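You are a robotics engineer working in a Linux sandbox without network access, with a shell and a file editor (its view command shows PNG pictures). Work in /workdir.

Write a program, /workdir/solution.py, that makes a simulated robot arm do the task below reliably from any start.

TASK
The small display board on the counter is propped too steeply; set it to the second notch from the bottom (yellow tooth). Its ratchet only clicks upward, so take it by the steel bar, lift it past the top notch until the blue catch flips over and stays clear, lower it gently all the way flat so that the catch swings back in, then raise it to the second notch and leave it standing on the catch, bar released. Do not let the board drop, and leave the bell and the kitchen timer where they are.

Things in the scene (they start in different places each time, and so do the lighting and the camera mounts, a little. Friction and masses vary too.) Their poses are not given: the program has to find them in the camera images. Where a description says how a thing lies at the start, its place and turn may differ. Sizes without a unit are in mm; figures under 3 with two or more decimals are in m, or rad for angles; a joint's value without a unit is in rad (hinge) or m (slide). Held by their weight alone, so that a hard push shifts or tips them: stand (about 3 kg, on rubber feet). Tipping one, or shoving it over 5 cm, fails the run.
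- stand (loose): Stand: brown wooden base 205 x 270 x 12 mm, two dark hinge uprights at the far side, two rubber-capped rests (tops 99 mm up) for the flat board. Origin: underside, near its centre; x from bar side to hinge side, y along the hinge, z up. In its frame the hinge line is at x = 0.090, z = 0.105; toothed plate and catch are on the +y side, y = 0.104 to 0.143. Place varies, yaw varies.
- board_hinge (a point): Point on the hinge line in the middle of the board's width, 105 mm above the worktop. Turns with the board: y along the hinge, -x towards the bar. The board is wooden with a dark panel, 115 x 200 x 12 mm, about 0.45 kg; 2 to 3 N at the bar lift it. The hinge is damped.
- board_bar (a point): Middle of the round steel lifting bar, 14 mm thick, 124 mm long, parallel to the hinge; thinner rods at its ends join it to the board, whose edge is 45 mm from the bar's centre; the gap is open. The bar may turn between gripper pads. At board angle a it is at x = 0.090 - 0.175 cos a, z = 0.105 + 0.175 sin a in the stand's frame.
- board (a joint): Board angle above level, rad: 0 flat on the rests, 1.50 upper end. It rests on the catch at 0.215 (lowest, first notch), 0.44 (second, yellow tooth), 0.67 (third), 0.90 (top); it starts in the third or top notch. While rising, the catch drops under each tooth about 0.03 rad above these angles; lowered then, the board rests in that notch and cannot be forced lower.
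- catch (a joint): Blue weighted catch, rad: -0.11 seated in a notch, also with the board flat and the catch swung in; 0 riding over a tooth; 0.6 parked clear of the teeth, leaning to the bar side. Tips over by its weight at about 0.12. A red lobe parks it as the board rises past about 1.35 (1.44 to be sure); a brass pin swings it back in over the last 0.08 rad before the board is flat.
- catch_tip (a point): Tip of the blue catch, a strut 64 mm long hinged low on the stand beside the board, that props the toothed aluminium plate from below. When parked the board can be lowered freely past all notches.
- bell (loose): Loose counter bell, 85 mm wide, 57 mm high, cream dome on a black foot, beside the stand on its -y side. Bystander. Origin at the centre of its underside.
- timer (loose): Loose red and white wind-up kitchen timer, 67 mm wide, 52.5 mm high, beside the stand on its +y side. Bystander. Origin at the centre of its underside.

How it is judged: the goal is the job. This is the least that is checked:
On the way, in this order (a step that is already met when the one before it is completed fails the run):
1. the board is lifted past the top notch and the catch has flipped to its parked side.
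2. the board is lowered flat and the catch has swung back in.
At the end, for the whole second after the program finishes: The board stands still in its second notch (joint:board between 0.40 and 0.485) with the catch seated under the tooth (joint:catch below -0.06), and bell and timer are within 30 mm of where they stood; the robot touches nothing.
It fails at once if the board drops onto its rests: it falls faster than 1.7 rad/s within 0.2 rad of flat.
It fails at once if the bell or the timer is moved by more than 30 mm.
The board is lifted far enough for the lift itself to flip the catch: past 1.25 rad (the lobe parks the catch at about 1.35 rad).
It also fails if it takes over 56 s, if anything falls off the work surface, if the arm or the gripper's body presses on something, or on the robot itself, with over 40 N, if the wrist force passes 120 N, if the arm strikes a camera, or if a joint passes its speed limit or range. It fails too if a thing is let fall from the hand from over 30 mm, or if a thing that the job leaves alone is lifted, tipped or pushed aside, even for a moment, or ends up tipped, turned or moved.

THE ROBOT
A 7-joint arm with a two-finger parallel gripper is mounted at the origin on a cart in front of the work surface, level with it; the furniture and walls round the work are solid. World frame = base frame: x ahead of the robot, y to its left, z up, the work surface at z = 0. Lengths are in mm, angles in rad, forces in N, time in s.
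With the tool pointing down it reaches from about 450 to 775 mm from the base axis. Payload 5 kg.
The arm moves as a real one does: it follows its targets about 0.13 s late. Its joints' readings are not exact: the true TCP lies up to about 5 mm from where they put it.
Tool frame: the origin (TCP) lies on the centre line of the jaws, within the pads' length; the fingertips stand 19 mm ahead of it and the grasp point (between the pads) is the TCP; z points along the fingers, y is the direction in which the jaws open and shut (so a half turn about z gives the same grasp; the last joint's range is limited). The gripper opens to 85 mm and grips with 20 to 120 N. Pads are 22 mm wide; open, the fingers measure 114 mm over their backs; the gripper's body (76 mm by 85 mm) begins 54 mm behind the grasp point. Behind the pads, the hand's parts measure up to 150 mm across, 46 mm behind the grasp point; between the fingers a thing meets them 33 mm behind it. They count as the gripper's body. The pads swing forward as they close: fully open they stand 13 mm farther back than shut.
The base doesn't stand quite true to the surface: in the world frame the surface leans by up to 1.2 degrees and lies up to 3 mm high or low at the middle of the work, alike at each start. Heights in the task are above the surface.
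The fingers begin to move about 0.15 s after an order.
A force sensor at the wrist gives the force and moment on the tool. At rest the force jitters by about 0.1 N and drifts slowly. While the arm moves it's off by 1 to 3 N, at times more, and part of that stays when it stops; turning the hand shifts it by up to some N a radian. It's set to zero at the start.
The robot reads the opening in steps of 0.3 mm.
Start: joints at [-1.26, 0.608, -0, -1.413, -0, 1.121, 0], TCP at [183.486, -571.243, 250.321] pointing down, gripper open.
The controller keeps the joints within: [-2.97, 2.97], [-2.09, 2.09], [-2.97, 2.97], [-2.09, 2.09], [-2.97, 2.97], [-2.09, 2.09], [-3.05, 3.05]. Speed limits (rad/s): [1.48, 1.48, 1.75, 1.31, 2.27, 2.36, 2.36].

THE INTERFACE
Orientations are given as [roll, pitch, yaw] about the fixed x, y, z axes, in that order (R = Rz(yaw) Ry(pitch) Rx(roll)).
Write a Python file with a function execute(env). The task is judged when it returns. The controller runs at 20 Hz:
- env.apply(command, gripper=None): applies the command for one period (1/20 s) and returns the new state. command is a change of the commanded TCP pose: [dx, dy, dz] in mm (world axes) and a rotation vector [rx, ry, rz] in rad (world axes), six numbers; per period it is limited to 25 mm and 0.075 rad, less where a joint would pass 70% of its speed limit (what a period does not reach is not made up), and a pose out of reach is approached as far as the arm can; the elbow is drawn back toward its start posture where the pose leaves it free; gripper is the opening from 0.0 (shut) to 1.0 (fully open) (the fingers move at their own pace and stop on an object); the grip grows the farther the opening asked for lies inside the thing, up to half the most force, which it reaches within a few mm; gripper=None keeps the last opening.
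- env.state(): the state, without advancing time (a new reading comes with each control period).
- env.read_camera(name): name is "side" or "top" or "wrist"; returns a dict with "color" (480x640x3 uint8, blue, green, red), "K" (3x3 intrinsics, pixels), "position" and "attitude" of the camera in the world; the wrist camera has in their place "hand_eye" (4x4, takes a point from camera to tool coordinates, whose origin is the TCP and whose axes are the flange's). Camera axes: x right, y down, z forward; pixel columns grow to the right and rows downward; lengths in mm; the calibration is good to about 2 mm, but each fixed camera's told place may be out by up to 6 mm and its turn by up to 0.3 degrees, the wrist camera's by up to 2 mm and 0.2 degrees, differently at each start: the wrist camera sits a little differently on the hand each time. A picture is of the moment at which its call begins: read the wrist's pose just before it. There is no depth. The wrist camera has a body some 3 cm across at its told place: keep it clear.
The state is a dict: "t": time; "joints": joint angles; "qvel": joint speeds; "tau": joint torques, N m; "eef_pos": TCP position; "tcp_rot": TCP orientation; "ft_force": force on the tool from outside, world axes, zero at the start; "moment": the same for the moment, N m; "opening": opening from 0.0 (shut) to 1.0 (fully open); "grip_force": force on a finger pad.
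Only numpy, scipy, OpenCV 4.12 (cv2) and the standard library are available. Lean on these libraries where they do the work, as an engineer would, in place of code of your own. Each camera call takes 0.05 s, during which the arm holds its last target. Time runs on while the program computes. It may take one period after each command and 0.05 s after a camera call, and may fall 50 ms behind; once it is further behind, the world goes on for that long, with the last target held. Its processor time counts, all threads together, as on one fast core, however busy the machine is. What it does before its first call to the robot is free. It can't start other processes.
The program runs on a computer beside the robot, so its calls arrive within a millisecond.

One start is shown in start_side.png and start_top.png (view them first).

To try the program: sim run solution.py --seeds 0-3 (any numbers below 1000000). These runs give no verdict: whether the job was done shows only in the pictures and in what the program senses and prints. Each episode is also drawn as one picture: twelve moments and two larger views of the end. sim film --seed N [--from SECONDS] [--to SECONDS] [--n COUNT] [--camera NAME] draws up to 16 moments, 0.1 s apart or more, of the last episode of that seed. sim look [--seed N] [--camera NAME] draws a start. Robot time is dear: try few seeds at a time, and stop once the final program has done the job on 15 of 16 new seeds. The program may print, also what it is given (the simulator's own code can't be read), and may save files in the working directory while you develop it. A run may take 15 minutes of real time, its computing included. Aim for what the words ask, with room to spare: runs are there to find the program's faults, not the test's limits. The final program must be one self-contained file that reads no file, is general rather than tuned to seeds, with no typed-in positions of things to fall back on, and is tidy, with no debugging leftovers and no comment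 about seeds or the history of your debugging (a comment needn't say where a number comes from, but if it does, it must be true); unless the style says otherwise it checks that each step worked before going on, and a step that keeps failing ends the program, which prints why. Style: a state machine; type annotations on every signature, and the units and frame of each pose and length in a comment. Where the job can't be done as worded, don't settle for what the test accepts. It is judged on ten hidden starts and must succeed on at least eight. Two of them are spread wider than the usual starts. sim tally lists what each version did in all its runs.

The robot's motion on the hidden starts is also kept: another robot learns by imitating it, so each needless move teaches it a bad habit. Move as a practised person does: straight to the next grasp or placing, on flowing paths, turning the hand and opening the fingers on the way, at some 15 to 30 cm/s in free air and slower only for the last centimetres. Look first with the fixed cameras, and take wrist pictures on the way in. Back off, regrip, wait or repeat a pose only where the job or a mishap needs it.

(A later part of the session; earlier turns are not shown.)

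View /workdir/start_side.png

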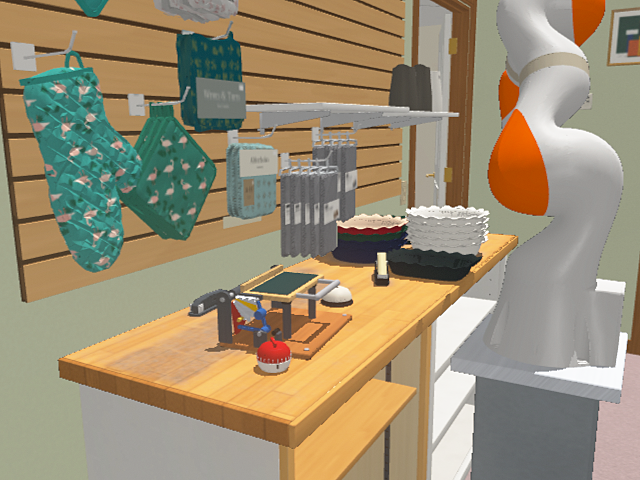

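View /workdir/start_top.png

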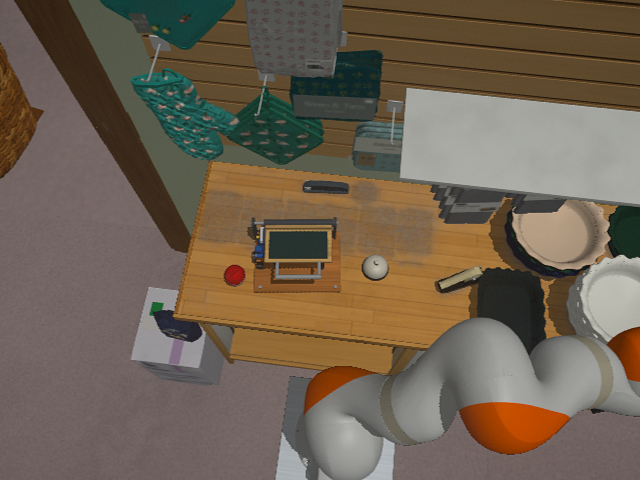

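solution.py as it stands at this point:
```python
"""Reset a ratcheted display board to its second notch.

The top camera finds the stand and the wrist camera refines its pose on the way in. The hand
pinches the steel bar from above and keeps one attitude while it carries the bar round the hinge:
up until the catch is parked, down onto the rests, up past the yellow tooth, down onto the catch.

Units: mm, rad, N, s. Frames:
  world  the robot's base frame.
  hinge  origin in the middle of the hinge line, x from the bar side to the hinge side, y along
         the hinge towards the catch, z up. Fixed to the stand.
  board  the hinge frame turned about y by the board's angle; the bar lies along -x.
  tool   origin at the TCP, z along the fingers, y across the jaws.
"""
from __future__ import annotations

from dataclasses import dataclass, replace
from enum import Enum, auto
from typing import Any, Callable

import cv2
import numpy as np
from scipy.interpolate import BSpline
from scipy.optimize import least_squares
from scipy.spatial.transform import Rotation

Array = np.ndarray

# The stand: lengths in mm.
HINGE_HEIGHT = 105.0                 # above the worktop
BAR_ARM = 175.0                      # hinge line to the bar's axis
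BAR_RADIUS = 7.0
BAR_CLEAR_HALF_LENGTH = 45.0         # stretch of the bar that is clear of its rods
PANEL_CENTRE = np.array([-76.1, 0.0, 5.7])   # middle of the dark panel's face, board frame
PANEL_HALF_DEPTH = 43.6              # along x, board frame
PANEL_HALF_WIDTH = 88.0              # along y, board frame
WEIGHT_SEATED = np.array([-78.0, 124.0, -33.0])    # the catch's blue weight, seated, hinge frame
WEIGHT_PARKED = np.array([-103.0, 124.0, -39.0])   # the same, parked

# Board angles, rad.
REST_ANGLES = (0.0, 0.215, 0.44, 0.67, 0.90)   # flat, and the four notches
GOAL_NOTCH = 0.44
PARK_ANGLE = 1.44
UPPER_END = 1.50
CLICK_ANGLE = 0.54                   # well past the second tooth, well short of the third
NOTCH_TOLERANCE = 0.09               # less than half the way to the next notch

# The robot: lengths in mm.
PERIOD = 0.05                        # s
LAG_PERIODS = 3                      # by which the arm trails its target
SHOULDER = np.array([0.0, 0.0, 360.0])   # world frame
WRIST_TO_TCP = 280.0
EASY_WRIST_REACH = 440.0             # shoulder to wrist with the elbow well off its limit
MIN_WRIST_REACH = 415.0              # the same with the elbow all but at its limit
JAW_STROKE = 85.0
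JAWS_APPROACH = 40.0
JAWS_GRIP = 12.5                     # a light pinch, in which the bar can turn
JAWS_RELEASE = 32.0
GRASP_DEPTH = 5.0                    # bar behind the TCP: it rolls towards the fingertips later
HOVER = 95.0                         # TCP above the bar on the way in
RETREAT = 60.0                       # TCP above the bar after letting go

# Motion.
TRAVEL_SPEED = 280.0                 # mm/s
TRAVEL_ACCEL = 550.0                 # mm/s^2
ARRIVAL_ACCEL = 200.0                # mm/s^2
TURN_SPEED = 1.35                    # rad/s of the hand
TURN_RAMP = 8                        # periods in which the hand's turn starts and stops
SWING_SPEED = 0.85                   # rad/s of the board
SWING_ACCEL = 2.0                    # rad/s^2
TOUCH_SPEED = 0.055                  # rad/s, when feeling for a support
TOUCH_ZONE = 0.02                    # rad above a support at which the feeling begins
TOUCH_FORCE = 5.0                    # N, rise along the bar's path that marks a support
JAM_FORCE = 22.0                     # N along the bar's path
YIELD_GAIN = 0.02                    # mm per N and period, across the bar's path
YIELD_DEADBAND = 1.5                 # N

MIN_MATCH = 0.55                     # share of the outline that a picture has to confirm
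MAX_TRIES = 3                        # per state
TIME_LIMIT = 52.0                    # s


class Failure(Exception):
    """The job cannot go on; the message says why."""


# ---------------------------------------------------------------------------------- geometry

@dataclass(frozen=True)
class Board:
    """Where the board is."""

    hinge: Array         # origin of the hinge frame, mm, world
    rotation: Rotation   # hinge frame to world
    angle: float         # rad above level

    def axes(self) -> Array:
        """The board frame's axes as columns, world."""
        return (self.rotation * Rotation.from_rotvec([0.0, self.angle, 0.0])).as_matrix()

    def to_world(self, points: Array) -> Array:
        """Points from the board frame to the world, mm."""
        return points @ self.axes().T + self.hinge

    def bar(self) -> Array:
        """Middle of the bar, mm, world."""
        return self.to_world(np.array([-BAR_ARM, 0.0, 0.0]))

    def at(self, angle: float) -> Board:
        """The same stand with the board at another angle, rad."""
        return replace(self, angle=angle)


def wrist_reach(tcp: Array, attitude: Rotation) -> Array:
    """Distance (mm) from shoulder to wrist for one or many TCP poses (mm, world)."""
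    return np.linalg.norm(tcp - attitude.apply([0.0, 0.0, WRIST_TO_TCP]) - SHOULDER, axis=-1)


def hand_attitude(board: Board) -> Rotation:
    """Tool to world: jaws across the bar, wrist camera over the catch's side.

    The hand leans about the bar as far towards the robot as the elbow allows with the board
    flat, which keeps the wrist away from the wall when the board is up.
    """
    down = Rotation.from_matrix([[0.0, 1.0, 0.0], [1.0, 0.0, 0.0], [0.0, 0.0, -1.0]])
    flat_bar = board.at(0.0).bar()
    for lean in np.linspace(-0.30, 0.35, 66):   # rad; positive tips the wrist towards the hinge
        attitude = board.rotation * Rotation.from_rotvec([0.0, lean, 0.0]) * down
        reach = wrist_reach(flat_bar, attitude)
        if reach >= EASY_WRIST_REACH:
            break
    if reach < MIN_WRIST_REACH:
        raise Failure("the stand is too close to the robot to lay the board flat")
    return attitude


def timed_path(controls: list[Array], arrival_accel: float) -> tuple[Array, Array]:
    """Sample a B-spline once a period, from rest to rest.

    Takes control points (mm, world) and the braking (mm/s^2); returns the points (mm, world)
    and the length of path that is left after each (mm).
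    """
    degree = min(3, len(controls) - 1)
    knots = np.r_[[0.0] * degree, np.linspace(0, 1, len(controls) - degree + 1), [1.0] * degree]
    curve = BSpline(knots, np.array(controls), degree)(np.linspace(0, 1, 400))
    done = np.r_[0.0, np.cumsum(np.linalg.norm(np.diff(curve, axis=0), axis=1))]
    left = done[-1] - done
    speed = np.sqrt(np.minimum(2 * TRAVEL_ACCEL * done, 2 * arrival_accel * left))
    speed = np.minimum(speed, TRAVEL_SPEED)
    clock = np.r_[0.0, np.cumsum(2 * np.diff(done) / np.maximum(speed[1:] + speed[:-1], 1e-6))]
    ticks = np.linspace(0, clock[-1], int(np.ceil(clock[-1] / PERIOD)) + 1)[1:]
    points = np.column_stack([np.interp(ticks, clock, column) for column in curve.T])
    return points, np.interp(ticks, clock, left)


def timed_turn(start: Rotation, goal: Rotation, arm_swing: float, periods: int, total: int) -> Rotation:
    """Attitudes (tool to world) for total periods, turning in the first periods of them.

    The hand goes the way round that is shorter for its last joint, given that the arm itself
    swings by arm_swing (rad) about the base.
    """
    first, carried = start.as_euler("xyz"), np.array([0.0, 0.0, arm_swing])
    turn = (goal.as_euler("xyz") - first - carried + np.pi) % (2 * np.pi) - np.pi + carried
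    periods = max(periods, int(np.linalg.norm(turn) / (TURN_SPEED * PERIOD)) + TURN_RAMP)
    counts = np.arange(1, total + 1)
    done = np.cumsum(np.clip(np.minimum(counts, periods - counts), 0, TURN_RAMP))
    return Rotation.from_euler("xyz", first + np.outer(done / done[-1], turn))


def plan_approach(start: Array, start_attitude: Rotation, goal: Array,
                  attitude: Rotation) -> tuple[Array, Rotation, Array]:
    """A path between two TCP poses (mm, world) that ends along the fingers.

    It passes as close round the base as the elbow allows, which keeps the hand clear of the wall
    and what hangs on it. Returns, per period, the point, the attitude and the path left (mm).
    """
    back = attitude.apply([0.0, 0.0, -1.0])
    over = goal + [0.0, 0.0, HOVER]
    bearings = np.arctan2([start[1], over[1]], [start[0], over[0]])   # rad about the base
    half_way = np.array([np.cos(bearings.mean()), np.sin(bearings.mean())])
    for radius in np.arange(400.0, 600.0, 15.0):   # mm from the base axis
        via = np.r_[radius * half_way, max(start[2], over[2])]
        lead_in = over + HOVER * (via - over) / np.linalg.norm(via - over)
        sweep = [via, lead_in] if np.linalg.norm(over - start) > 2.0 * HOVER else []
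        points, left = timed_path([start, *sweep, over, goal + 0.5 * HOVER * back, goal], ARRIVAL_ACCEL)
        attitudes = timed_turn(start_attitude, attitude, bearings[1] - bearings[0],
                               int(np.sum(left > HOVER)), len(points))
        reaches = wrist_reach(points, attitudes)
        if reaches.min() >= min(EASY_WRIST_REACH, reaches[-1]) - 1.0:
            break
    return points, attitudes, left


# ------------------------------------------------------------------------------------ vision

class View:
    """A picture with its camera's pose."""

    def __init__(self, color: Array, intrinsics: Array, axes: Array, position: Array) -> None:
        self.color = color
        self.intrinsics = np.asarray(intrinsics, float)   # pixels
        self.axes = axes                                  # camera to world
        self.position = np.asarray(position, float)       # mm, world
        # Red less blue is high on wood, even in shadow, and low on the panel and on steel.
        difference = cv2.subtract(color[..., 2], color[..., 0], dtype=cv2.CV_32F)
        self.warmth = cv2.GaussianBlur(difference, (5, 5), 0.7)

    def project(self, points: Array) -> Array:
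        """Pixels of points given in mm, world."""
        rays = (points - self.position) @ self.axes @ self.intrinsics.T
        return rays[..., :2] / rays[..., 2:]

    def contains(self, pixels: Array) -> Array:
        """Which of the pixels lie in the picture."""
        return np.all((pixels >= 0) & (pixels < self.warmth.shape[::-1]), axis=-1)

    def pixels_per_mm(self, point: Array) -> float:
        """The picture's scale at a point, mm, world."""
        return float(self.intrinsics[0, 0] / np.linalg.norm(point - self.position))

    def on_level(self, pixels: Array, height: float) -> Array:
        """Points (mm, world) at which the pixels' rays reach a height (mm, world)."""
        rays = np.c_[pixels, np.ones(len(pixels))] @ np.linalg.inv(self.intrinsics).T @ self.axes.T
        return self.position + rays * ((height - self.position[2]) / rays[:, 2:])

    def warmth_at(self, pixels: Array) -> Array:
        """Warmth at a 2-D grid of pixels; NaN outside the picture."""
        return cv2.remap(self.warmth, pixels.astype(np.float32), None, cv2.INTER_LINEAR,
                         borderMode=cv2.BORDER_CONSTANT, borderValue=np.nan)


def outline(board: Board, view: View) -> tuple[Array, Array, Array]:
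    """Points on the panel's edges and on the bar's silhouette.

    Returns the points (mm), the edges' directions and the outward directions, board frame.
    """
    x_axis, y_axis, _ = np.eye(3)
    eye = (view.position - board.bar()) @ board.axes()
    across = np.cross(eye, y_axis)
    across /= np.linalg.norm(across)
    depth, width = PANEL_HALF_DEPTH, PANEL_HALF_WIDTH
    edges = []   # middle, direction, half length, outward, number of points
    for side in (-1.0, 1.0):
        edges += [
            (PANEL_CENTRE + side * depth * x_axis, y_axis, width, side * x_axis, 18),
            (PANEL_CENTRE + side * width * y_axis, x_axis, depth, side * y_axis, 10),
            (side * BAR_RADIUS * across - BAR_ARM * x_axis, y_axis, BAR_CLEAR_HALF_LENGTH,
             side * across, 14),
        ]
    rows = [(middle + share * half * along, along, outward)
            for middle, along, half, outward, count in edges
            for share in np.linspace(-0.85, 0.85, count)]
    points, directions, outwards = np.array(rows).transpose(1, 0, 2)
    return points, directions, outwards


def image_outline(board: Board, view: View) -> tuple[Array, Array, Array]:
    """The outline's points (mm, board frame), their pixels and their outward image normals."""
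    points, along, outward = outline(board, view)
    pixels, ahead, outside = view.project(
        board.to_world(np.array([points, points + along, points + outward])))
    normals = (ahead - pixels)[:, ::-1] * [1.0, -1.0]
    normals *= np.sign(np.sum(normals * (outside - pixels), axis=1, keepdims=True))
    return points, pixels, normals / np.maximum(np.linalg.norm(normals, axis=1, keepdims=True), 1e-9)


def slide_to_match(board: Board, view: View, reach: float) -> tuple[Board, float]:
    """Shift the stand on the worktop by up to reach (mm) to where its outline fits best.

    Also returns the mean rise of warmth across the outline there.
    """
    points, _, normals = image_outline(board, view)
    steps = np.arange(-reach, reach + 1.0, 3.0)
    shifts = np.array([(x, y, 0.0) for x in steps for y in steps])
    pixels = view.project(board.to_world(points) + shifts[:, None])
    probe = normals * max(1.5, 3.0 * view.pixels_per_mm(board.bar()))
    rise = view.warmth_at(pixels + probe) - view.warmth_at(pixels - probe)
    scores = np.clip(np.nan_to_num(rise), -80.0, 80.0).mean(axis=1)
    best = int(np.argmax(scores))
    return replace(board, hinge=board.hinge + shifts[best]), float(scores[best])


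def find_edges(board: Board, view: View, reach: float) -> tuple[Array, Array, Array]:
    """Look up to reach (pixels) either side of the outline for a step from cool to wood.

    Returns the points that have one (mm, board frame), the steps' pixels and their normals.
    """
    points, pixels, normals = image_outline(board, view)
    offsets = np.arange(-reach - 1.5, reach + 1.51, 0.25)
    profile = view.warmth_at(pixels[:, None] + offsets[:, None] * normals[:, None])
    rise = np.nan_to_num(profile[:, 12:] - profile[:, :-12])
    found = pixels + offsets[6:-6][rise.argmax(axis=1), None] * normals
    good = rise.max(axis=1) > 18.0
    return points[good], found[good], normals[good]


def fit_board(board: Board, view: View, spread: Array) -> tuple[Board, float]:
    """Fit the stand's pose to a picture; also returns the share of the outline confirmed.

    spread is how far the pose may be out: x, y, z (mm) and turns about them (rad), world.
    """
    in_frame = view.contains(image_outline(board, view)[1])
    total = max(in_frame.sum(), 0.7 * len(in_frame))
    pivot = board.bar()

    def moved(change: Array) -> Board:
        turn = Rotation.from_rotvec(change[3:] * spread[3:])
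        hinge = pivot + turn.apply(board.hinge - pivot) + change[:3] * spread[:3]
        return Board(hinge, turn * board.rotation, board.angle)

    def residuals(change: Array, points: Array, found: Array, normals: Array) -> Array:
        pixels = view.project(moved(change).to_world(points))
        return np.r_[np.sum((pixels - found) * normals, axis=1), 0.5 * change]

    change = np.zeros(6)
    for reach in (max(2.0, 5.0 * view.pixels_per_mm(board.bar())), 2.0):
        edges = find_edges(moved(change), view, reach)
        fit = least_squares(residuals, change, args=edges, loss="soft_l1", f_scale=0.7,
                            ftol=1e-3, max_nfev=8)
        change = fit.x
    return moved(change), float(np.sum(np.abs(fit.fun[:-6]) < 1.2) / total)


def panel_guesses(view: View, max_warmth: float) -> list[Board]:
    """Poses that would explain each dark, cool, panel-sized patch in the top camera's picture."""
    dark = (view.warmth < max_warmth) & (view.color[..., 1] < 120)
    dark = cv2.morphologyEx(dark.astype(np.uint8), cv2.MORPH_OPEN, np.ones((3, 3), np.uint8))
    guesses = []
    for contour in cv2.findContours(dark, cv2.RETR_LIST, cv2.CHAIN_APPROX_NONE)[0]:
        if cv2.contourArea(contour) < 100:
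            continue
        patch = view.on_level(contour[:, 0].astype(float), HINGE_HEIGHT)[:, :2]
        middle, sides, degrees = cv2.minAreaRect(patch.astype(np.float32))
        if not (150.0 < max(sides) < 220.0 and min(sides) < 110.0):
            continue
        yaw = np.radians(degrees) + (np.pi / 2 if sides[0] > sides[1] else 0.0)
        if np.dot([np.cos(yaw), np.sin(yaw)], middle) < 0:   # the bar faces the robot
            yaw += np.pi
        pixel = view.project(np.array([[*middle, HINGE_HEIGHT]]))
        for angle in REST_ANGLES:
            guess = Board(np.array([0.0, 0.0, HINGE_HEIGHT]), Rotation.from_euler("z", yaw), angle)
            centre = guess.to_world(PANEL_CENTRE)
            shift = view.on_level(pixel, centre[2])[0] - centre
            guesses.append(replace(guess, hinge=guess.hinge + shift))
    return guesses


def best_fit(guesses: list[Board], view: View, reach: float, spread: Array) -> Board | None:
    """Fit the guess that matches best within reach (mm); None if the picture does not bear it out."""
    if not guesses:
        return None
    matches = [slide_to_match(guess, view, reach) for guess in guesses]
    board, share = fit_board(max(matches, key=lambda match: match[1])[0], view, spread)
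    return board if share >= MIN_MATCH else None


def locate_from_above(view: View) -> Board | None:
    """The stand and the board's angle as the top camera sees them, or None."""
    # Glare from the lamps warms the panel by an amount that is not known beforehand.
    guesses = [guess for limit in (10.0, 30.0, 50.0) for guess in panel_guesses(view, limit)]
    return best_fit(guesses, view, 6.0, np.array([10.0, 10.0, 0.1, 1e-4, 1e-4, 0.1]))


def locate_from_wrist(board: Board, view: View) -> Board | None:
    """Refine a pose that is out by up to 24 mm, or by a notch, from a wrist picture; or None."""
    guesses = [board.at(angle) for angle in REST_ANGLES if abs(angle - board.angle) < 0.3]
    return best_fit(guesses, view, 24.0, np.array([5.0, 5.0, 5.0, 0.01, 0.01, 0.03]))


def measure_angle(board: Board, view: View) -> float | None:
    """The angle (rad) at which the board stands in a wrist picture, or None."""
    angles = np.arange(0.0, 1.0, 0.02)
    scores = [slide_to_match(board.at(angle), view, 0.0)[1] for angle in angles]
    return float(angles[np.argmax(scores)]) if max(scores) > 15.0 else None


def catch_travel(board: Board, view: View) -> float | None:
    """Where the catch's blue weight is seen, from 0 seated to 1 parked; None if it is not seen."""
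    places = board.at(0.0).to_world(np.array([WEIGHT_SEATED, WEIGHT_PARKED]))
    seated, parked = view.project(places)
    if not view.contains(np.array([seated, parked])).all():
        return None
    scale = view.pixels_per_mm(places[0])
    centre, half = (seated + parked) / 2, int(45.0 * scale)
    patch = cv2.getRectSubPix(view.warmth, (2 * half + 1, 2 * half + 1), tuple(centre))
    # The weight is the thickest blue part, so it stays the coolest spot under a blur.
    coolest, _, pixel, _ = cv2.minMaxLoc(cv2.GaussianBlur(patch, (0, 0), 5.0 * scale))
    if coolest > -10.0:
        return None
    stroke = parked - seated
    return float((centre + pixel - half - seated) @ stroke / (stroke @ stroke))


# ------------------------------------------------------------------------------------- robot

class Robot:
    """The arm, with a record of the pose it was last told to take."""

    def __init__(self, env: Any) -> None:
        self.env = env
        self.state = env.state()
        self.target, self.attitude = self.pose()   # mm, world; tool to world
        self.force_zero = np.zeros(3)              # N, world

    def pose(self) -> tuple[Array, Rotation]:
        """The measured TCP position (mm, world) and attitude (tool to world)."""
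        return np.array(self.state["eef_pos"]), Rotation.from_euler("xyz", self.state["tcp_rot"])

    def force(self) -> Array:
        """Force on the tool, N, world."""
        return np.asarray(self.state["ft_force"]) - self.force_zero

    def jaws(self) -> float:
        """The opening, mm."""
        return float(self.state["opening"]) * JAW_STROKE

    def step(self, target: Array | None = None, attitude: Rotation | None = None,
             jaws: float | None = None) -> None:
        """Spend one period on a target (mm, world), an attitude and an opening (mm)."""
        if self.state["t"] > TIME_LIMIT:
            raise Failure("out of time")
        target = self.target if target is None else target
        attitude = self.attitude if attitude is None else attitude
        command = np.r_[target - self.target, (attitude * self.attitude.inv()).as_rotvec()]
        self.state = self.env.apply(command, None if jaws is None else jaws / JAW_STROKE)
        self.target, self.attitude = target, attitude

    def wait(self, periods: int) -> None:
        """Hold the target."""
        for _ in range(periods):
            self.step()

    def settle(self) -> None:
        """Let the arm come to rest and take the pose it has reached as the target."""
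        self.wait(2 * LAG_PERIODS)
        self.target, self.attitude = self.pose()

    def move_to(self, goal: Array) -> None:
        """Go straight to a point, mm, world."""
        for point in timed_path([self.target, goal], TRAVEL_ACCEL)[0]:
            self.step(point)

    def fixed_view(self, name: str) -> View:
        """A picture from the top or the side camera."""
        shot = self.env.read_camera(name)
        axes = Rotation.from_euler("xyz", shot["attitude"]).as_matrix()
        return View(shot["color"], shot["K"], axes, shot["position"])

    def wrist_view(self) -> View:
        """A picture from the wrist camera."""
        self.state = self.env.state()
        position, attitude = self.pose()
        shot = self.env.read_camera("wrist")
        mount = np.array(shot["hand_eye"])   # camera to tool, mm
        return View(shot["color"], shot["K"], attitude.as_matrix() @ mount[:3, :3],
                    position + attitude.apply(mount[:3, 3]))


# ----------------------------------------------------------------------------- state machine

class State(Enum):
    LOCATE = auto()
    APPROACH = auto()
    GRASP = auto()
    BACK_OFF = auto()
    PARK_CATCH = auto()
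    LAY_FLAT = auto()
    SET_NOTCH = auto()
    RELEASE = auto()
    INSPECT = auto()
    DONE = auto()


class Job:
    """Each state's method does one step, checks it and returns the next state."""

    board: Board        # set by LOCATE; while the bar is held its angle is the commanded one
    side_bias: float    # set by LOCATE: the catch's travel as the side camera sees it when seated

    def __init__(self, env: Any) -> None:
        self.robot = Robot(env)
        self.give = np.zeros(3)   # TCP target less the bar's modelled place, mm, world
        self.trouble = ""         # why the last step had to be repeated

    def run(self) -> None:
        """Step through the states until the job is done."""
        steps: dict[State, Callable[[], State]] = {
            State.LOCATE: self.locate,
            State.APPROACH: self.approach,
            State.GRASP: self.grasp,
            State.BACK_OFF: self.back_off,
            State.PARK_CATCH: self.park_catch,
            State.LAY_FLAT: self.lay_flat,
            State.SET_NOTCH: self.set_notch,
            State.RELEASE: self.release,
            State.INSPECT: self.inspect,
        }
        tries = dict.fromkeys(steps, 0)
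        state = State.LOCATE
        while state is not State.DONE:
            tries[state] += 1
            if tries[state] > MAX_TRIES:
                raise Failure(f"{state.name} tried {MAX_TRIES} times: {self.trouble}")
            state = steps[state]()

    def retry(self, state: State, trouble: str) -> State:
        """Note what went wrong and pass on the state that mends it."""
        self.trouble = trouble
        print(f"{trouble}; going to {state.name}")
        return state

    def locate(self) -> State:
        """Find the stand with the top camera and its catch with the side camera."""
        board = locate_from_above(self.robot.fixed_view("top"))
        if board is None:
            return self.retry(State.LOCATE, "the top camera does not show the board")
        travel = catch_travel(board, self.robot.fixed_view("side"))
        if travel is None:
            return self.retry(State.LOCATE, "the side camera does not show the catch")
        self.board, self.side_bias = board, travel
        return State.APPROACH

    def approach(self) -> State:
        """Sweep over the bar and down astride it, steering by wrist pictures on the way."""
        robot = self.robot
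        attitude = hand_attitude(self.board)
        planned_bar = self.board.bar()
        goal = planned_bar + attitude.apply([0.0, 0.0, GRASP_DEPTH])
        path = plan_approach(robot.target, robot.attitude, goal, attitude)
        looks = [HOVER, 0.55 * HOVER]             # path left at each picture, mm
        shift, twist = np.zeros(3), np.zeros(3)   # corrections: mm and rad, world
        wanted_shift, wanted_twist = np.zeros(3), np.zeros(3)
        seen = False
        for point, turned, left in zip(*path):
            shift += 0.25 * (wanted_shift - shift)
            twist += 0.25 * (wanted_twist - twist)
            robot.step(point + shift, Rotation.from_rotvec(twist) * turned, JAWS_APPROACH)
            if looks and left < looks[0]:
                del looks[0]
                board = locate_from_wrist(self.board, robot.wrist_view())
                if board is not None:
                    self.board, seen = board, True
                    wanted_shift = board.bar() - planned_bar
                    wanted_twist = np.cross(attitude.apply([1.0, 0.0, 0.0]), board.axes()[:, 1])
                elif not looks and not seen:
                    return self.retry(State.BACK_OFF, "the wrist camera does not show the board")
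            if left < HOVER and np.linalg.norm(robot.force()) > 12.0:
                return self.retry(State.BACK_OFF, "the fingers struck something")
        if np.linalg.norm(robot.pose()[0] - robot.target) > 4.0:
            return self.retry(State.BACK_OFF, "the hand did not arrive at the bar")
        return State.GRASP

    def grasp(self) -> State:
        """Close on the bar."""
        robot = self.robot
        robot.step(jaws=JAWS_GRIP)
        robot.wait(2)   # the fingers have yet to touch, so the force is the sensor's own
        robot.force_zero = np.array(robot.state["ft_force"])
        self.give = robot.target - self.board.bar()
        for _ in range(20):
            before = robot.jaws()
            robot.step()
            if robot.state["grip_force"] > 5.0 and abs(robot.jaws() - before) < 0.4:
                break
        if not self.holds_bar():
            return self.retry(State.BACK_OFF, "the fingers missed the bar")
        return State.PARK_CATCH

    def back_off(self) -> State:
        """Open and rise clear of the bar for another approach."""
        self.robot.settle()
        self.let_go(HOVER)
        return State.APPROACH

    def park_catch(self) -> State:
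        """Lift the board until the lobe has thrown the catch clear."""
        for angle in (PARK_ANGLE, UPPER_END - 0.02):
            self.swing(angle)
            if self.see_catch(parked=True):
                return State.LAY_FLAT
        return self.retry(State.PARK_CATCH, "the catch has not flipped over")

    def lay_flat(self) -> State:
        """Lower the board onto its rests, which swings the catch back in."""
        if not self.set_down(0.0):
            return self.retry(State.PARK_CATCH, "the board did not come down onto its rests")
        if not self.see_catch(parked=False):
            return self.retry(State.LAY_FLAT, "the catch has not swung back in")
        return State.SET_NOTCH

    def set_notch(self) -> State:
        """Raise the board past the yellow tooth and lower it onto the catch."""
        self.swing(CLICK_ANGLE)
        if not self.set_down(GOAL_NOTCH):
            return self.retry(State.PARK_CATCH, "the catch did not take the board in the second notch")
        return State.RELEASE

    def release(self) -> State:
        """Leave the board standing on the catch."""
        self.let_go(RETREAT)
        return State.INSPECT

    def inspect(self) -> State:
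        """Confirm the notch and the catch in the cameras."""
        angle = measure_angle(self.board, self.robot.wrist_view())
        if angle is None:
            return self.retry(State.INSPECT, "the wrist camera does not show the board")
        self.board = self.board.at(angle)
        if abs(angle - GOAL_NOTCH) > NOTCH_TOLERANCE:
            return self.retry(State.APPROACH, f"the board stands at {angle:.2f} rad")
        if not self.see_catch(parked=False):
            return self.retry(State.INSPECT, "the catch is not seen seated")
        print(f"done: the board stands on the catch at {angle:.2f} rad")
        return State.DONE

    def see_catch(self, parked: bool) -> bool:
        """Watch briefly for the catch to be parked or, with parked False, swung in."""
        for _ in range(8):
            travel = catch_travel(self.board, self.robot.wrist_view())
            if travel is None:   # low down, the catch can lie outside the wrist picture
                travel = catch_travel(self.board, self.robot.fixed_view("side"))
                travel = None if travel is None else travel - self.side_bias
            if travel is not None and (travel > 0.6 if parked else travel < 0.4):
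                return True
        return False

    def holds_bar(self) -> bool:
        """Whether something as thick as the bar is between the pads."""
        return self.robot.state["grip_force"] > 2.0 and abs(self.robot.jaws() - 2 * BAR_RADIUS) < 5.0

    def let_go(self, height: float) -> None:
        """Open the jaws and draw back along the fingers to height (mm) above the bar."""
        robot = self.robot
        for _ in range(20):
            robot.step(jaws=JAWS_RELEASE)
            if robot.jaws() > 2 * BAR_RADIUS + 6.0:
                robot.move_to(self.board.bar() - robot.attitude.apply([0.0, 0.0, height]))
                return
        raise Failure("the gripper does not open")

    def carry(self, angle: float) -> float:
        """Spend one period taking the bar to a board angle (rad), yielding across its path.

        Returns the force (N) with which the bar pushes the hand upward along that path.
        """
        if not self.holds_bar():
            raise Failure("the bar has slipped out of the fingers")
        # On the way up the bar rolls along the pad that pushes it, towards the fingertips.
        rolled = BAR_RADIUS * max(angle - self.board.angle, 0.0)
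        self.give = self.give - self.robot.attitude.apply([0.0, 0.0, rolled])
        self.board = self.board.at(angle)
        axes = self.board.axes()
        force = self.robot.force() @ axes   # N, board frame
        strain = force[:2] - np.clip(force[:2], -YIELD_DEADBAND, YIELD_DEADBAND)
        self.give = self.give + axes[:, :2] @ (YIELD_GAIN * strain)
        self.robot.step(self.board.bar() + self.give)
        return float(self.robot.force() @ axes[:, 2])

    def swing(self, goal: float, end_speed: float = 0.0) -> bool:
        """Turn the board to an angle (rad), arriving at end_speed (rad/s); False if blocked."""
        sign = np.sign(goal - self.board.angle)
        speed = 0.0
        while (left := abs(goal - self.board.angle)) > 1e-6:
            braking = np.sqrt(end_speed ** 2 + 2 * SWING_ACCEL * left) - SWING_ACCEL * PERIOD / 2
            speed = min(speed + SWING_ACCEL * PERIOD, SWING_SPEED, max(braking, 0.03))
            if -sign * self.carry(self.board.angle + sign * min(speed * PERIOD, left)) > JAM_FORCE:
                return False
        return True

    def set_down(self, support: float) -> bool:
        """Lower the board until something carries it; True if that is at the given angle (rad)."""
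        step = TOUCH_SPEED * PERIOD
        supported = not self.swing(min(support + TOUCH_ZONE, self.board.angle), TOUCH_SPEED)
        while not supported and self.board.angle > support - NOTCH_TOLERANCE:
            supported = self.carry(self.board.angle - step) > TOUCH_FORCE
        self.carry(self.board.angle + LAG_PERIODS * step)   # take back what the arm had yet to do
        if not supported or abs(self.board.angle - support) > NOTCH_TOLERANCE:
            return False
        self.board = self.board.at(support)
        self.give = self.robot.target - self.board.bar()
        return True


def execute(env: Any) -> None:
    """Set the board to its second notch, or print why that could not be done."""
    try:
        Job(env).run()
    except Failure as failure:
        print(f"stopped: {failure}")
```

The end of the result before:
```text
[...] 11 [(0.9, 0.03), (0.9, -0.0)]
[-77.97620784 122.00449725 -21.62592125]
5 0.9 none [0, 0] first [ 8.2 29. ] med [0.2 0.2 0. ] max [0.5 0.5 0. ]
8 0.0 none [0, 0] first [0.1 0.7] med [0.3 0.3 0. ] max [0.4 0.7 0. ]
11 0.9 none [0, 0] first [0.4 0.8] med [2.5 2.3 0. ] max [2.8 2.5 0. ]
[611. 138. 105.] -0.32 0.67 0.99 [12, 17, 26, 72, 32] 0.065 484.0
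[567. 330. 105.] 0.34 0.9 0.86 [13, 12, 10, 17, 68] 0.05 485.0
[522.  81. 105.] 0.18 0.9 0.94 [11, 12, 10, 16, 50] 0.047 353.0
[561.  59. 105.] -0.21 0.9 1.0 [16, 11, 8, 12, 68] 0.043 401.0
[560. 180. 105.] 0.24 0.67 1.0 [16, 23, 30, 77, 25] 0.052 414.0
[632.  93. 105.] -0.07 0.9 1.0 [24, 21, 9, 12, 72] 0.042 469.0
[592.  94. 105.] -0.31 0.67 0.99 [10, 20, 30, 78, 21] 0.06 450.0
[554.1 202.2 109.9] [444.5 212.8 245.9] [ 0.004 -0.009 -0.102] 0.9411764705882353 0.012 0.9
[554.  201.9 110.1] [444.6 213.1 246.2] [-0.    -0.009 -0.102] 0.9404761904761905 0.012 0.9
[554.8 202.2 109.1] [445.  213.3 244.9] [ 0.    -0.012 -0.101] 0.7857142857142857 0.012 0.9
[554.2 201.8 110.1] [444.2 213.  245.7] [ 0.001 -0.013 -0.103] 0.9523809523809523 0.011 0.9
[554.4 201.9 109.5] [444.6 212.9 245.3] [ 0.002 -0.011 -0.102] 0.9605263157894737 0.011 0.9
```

```bash
cd /workdir; python3 - <<'E'
s=open('solution.py').read()
def rep(a,b):
    global s
    assert a in s,a
    s=s.replace(a,b)
def between(a,b,new):
    global s
    i=s.index(a);j=s.index(b,i);s=s[:i]+new+s[j:]
rep("[-78.0, 124.0, -33.0]","[-78.0, 122.0, -23.0]");rep("[-103.0, 124.0, -39.0]","[-102.0, 122.0, -30.0]")
between("def hand_attitude","def timed_path",'''def choose_grasp(board: Board) -> tuple[Rotation, Array]:
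    """The hand's attitude (tool to world) and the TCP's offset from the bar's middle (mm, world).

    The jaws lie across the bar with the wrist camera on the catch's side. The hand leans about
    the bar as far towards the robot as the elbow allows with the board flat, which keeps the wrist
    away from the wall when the board is up. Near the shelf it also shifts and leans to the left.
    """
    down = Rotation.from_matrix([[0.0, 1.0, 0.0], [1.0, 0.0, 0.0], [0.0, 0.0, -1.0]])
    flat_bar, top_bar = board.at(0.0).bar(), board.at(PARK_ANGLE).bar()
    for lean in np.linspace(-0.30, 0.35, 66):   # rad; positive tips the wrist towards the hinge
        leaning = board.rotation * Rotation.from_rotvec([0.0, lean, 0.0])
        wrist_y = top_bar[1] + leaning.apply([0.0, 0.0, WRIST_TO_TCP])[1]
        dodge = np.clip(MIN_WRIST_Y - wrist_y, 0.0, MAX_DODGE)
        attitude = leaning * Rotation.from_rotvec([-0.65 * dodge / WRIST_TO_TCP, 0.0, 0.0]) * down
        offset = board.rotation.apply([0.0, 0.35 * dodge, 0.0]) + attitude.apply([0.0, 0.0, GRASP_DEPTH])
        reach = wrist_reach(flat_bar + offset, attitude)
        if reach >= EASY_WRIST_REACH:
            break
    if reach < MIN_WRIST_REACH:
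        raise Failure("the stand is too close to the robot to lay the board flat")
    return attitude, offset


''')
rep("JAW_STROKE =","""MIN_WRIST_Y = 70.0                   # world; keeps the raised wrist off the end of the wall shelf
MAX_DODGE = 80.0                     # by which the wrist may be moved sideways for that
JAW_STROKE =""")
rep('''        attitude = hand_attitude(self.board)
        planned_bar = self.board.bar()
        goal = planned_bar + attitude.apply([0.0, 0.0, GRASP_DEPTH])
        path = plan_approach(robot.target, robot.attitude, goal, attitude)
''','''        planned = self.board
        attitude, offset = choose_grasp(planned)
        path = plan_approach(robot.target, robot.attitude, planned.bar() + offset, attitude)
''')
rep("board.bar() - planned_bar","board.bar() - planned.bar()")
rep("np.cross(attitude.apply([1.0, 0.0, 0.0]), board.axes()[:, 1])","np.cross(planned.axes()[:, 1], board.axes()[:, 1])")
rep("robot.move_to(self.board.bar() - robot.attitude","robot.move_to(robot.target - robot.attitude")
rep("draw back along the fingers to height (mm) above the bar.","draw back along the fingers by height (mm).")
rep("RETREAT = 60.0                       # TCP above the bar after letting go","RETREAT = 65.0                       # by which the hand draws back after letting go")
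rep("        self.let_go(HOVER)\n","        self.let_go()\n");rep("self.let_go(RETREAT)","self.let_go()")
rep("def let_go(self, height: float)","def let_go(self)");rep(" by height (mm).",", clear of the bar.");rep("[0.0, 0.0, height]))","[0.0, 0.0, RETREAT]))")
open('solution.py','w').write(s)
E
cat > t3.py <<'E'
import solution as S,numpy as np,itertools,time
from scipy.spatial.transform import Rotation as Ro
st=np.array([183.5,-571.2,250.3]);R0=Ro.from_euler('xyz',[np.pi,0,-1.26])
def d(q): return np.linalg.norm(np.c_[np.maximum(564-q[:,0],0),np.maximum(q[:,1]+73,0),np.maximum(np.maximum(q[:,2]-490,440-q[:,2]),0)],axis=1).min()
cl=lambda p,A:round(min(d(p+A.apply(o))-r for o,r in (([0,0,-60],75),([80,-24,-124],25),([0,0,-150],55),([0,0,-210],60),([0,0,-280],90))))
for hx,hy,yaw in itertools.product((500,580,680),(0,60,330),(-.7,0,.7)):
  o=[]
  for a in (0,.67,.9):
    b=S.Board(np.array([hx,hy,110.]),Ro.from_euler('z',yaw),a)
    try:R,off=S.choose_grasp(b)
    except S.Failure: o.append('close');continue
    p,A,l=S.plan_approach(st,R0,b.bar()+off,R)
    w=np.linalg.norm((A[1:]*A[:-1].inv()).as_rotvec(),axis=1)
    arc=np.array([b.at(x).bar()+off for x in np.linspace(0,1.44,30)])
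    o.append((round(S.wrist_reach(p,A).min()),cl(p,A),round(float(w.max()),3),int((w<1e-9).sum())))
  print(hx,hy,yaw,(R.apply([0,0,-1])@b.rotation.as_matrix())[:2].round(2),o,'arc',cl(arc,R),S.wrist_reach(arc,R).min().round())
E
python3 t3.py
```

```text
500 0 -0.7 [0.04 0.14] [(442, 55, 0.042, 21), (466, 93, 0.045, 21), (484, 93, 0.045, 21)] arc 57 442.0
500 0 0 [0.34 0.16] [(424, 54, 0.068, 20), (475, 57, 0.068, 20), (509, 62, 0.068, 21)] arc 59 424.0
500 0 0.7 [0.34 0.05] [(425, 31, 0.069, 3), (467, 13, 0.069, 4), (496, 28, 0.069, 7)] arc 32 425.0
500 60 -0.7 [0.14 0.05] [(439, 63, 0.04, 21), (458, 98, 0.042, 21), (475, 96, 0.042, 21)] arc 68 441.0
500 60 0 [0.34 0.02] [(425, 55, 0.064, 21), (477, 58, 0.064, 21), (510, 64, 0.064, 21)] arc 61 425.0
500 60 0.7 [ 0.34 -0.  ] [(438, 29, 0.068, 6), (483, 35, 0.068, 8), (511, 54, 0.068, 10)] arc 53 438.0
500 330 -0.7 [-0.3  0. ] [(441, 70, 0.029, 21), (442, 79, 0.03, 21), (441, 91, 0.031, 21)] arc 376 581.0
500 330 0 [-0.12  0.  ] [(439, 18, 0.04, 21), (445, 95, 0.044, 21), (446, 108, 0.044, 21)] arc 336 441.0
500 330 0.7 [0.05 0.  ] [(440, 51, 0.061, 21), (441, 118, 0.061, 21), (455, 118, 0.06, 21)] arc 264 440.0
580 0 -0.7 [-0.22  0.04] [(439, 45, 0.041, 21), (440, 97, 0.044, 21), (458, 70, 0.044, 21)] arc 64 442.0
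580 0 0 [0.11 0.16] [(439, 61, 0.066, 21), (480, 74, 0.065, 21), (499, 61, 0.063, 21)] arc 63 441.0
580 0 0.7 [0.15 0.13] [(443, 14, 0.068, 5), (487, 19, 0.068, 7), (505, 16, 0.068, 10)] arc 16 443.0
580 60 -0.7 [-0.3  0. ] [(441, 26, 0.038, 21), (445, 81, 0.041, 21), (445, 89, 0.041, 21)] arc 115 445.0
580 60 0 [0.11 0.02] [(441, 58, 0.062, 21), (471, 76, 0.062, 21), (487, 69, 0.06, 21)] arc 64 441.0
580 60 0.7 [0.03 0.04] [(442, 36, 0.068, 8), (469, 25, 0.068, 11), (484, 25, 0.068, 13)] arc 23 442.0
580 330 -0.7 [-0.3  0. ] [(444, 65, 0.029, 21), (445, 73, 0.03, 21), (444, 85, 0.03, 21)] arc 366 627.0
580 330 0 [-0.3  0. ] [(440, 44, 0.042, 21), (442, 87, 0.044, 21), (443, 99, 0.044, 21)] arc 326 462.0
580 330 0.7 [-0.21 -0.  ] [(439, 19, 0.058, 21), (440, 94, 0.06, 21), (440, 96, 0.058, 21)] arc 212 441.0
680 0 -0.7 [-0.3  0. ] [(444, 56, 0.041, 21), (450, 54, 0.041, 21), (467, 23, 0.041, 21)] arc 62 513.0
680 0 0 [-0.25  0.16] [(437, 5, 0.058, 21), (445, 47, 0.06, 21), (466, 16, 0.058, 21)] arc 60 441.0
680 0 0.7 [-0.29  0.18] [(440, 43, 0.069, 10), (447, 11, 0.069, 13), (461, -15, 0.069, 15)] arc -17 447.0
680 60 -0.7 [-0.3  0. ] [(444, 58, 0.038, 21), (449, 68, 0.038, 21), (465, 44, 0.038, 21)] arc 114 534.0
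680 60 0 [-0.26  0.02] [(436, 18, 0.056, 21), (442, 54, 0.058, 21), (454, 30, 0.056, 21)] arc 62 440.0
680 60 0.7 [-0.28  0.18] [(435, 22, 0.069, 15), (447, 20, 0.069, 16), (453, 3, 0.069, 18)] arc 14 441.0
680 330 -0.7 [-0.3  0. ] [(441, 64, 0.029, 21), (443, 72, 0.029, 21), (456, 64, 0.029, 21)] arc 366 692.0
680 330 0 [-0.3  0. ] [(447, 61, 0.042, 21), (443, 87, 0.043, 21), (443, 92, 0.042, 21)] arc 316 537.0
680 330 0.7 [-0.3 -0. ] [(440, 62, 0.059, 21), (447, 67, 0.058, 21), (446, 67, 0.056, 21)] arc 164 511.0
```

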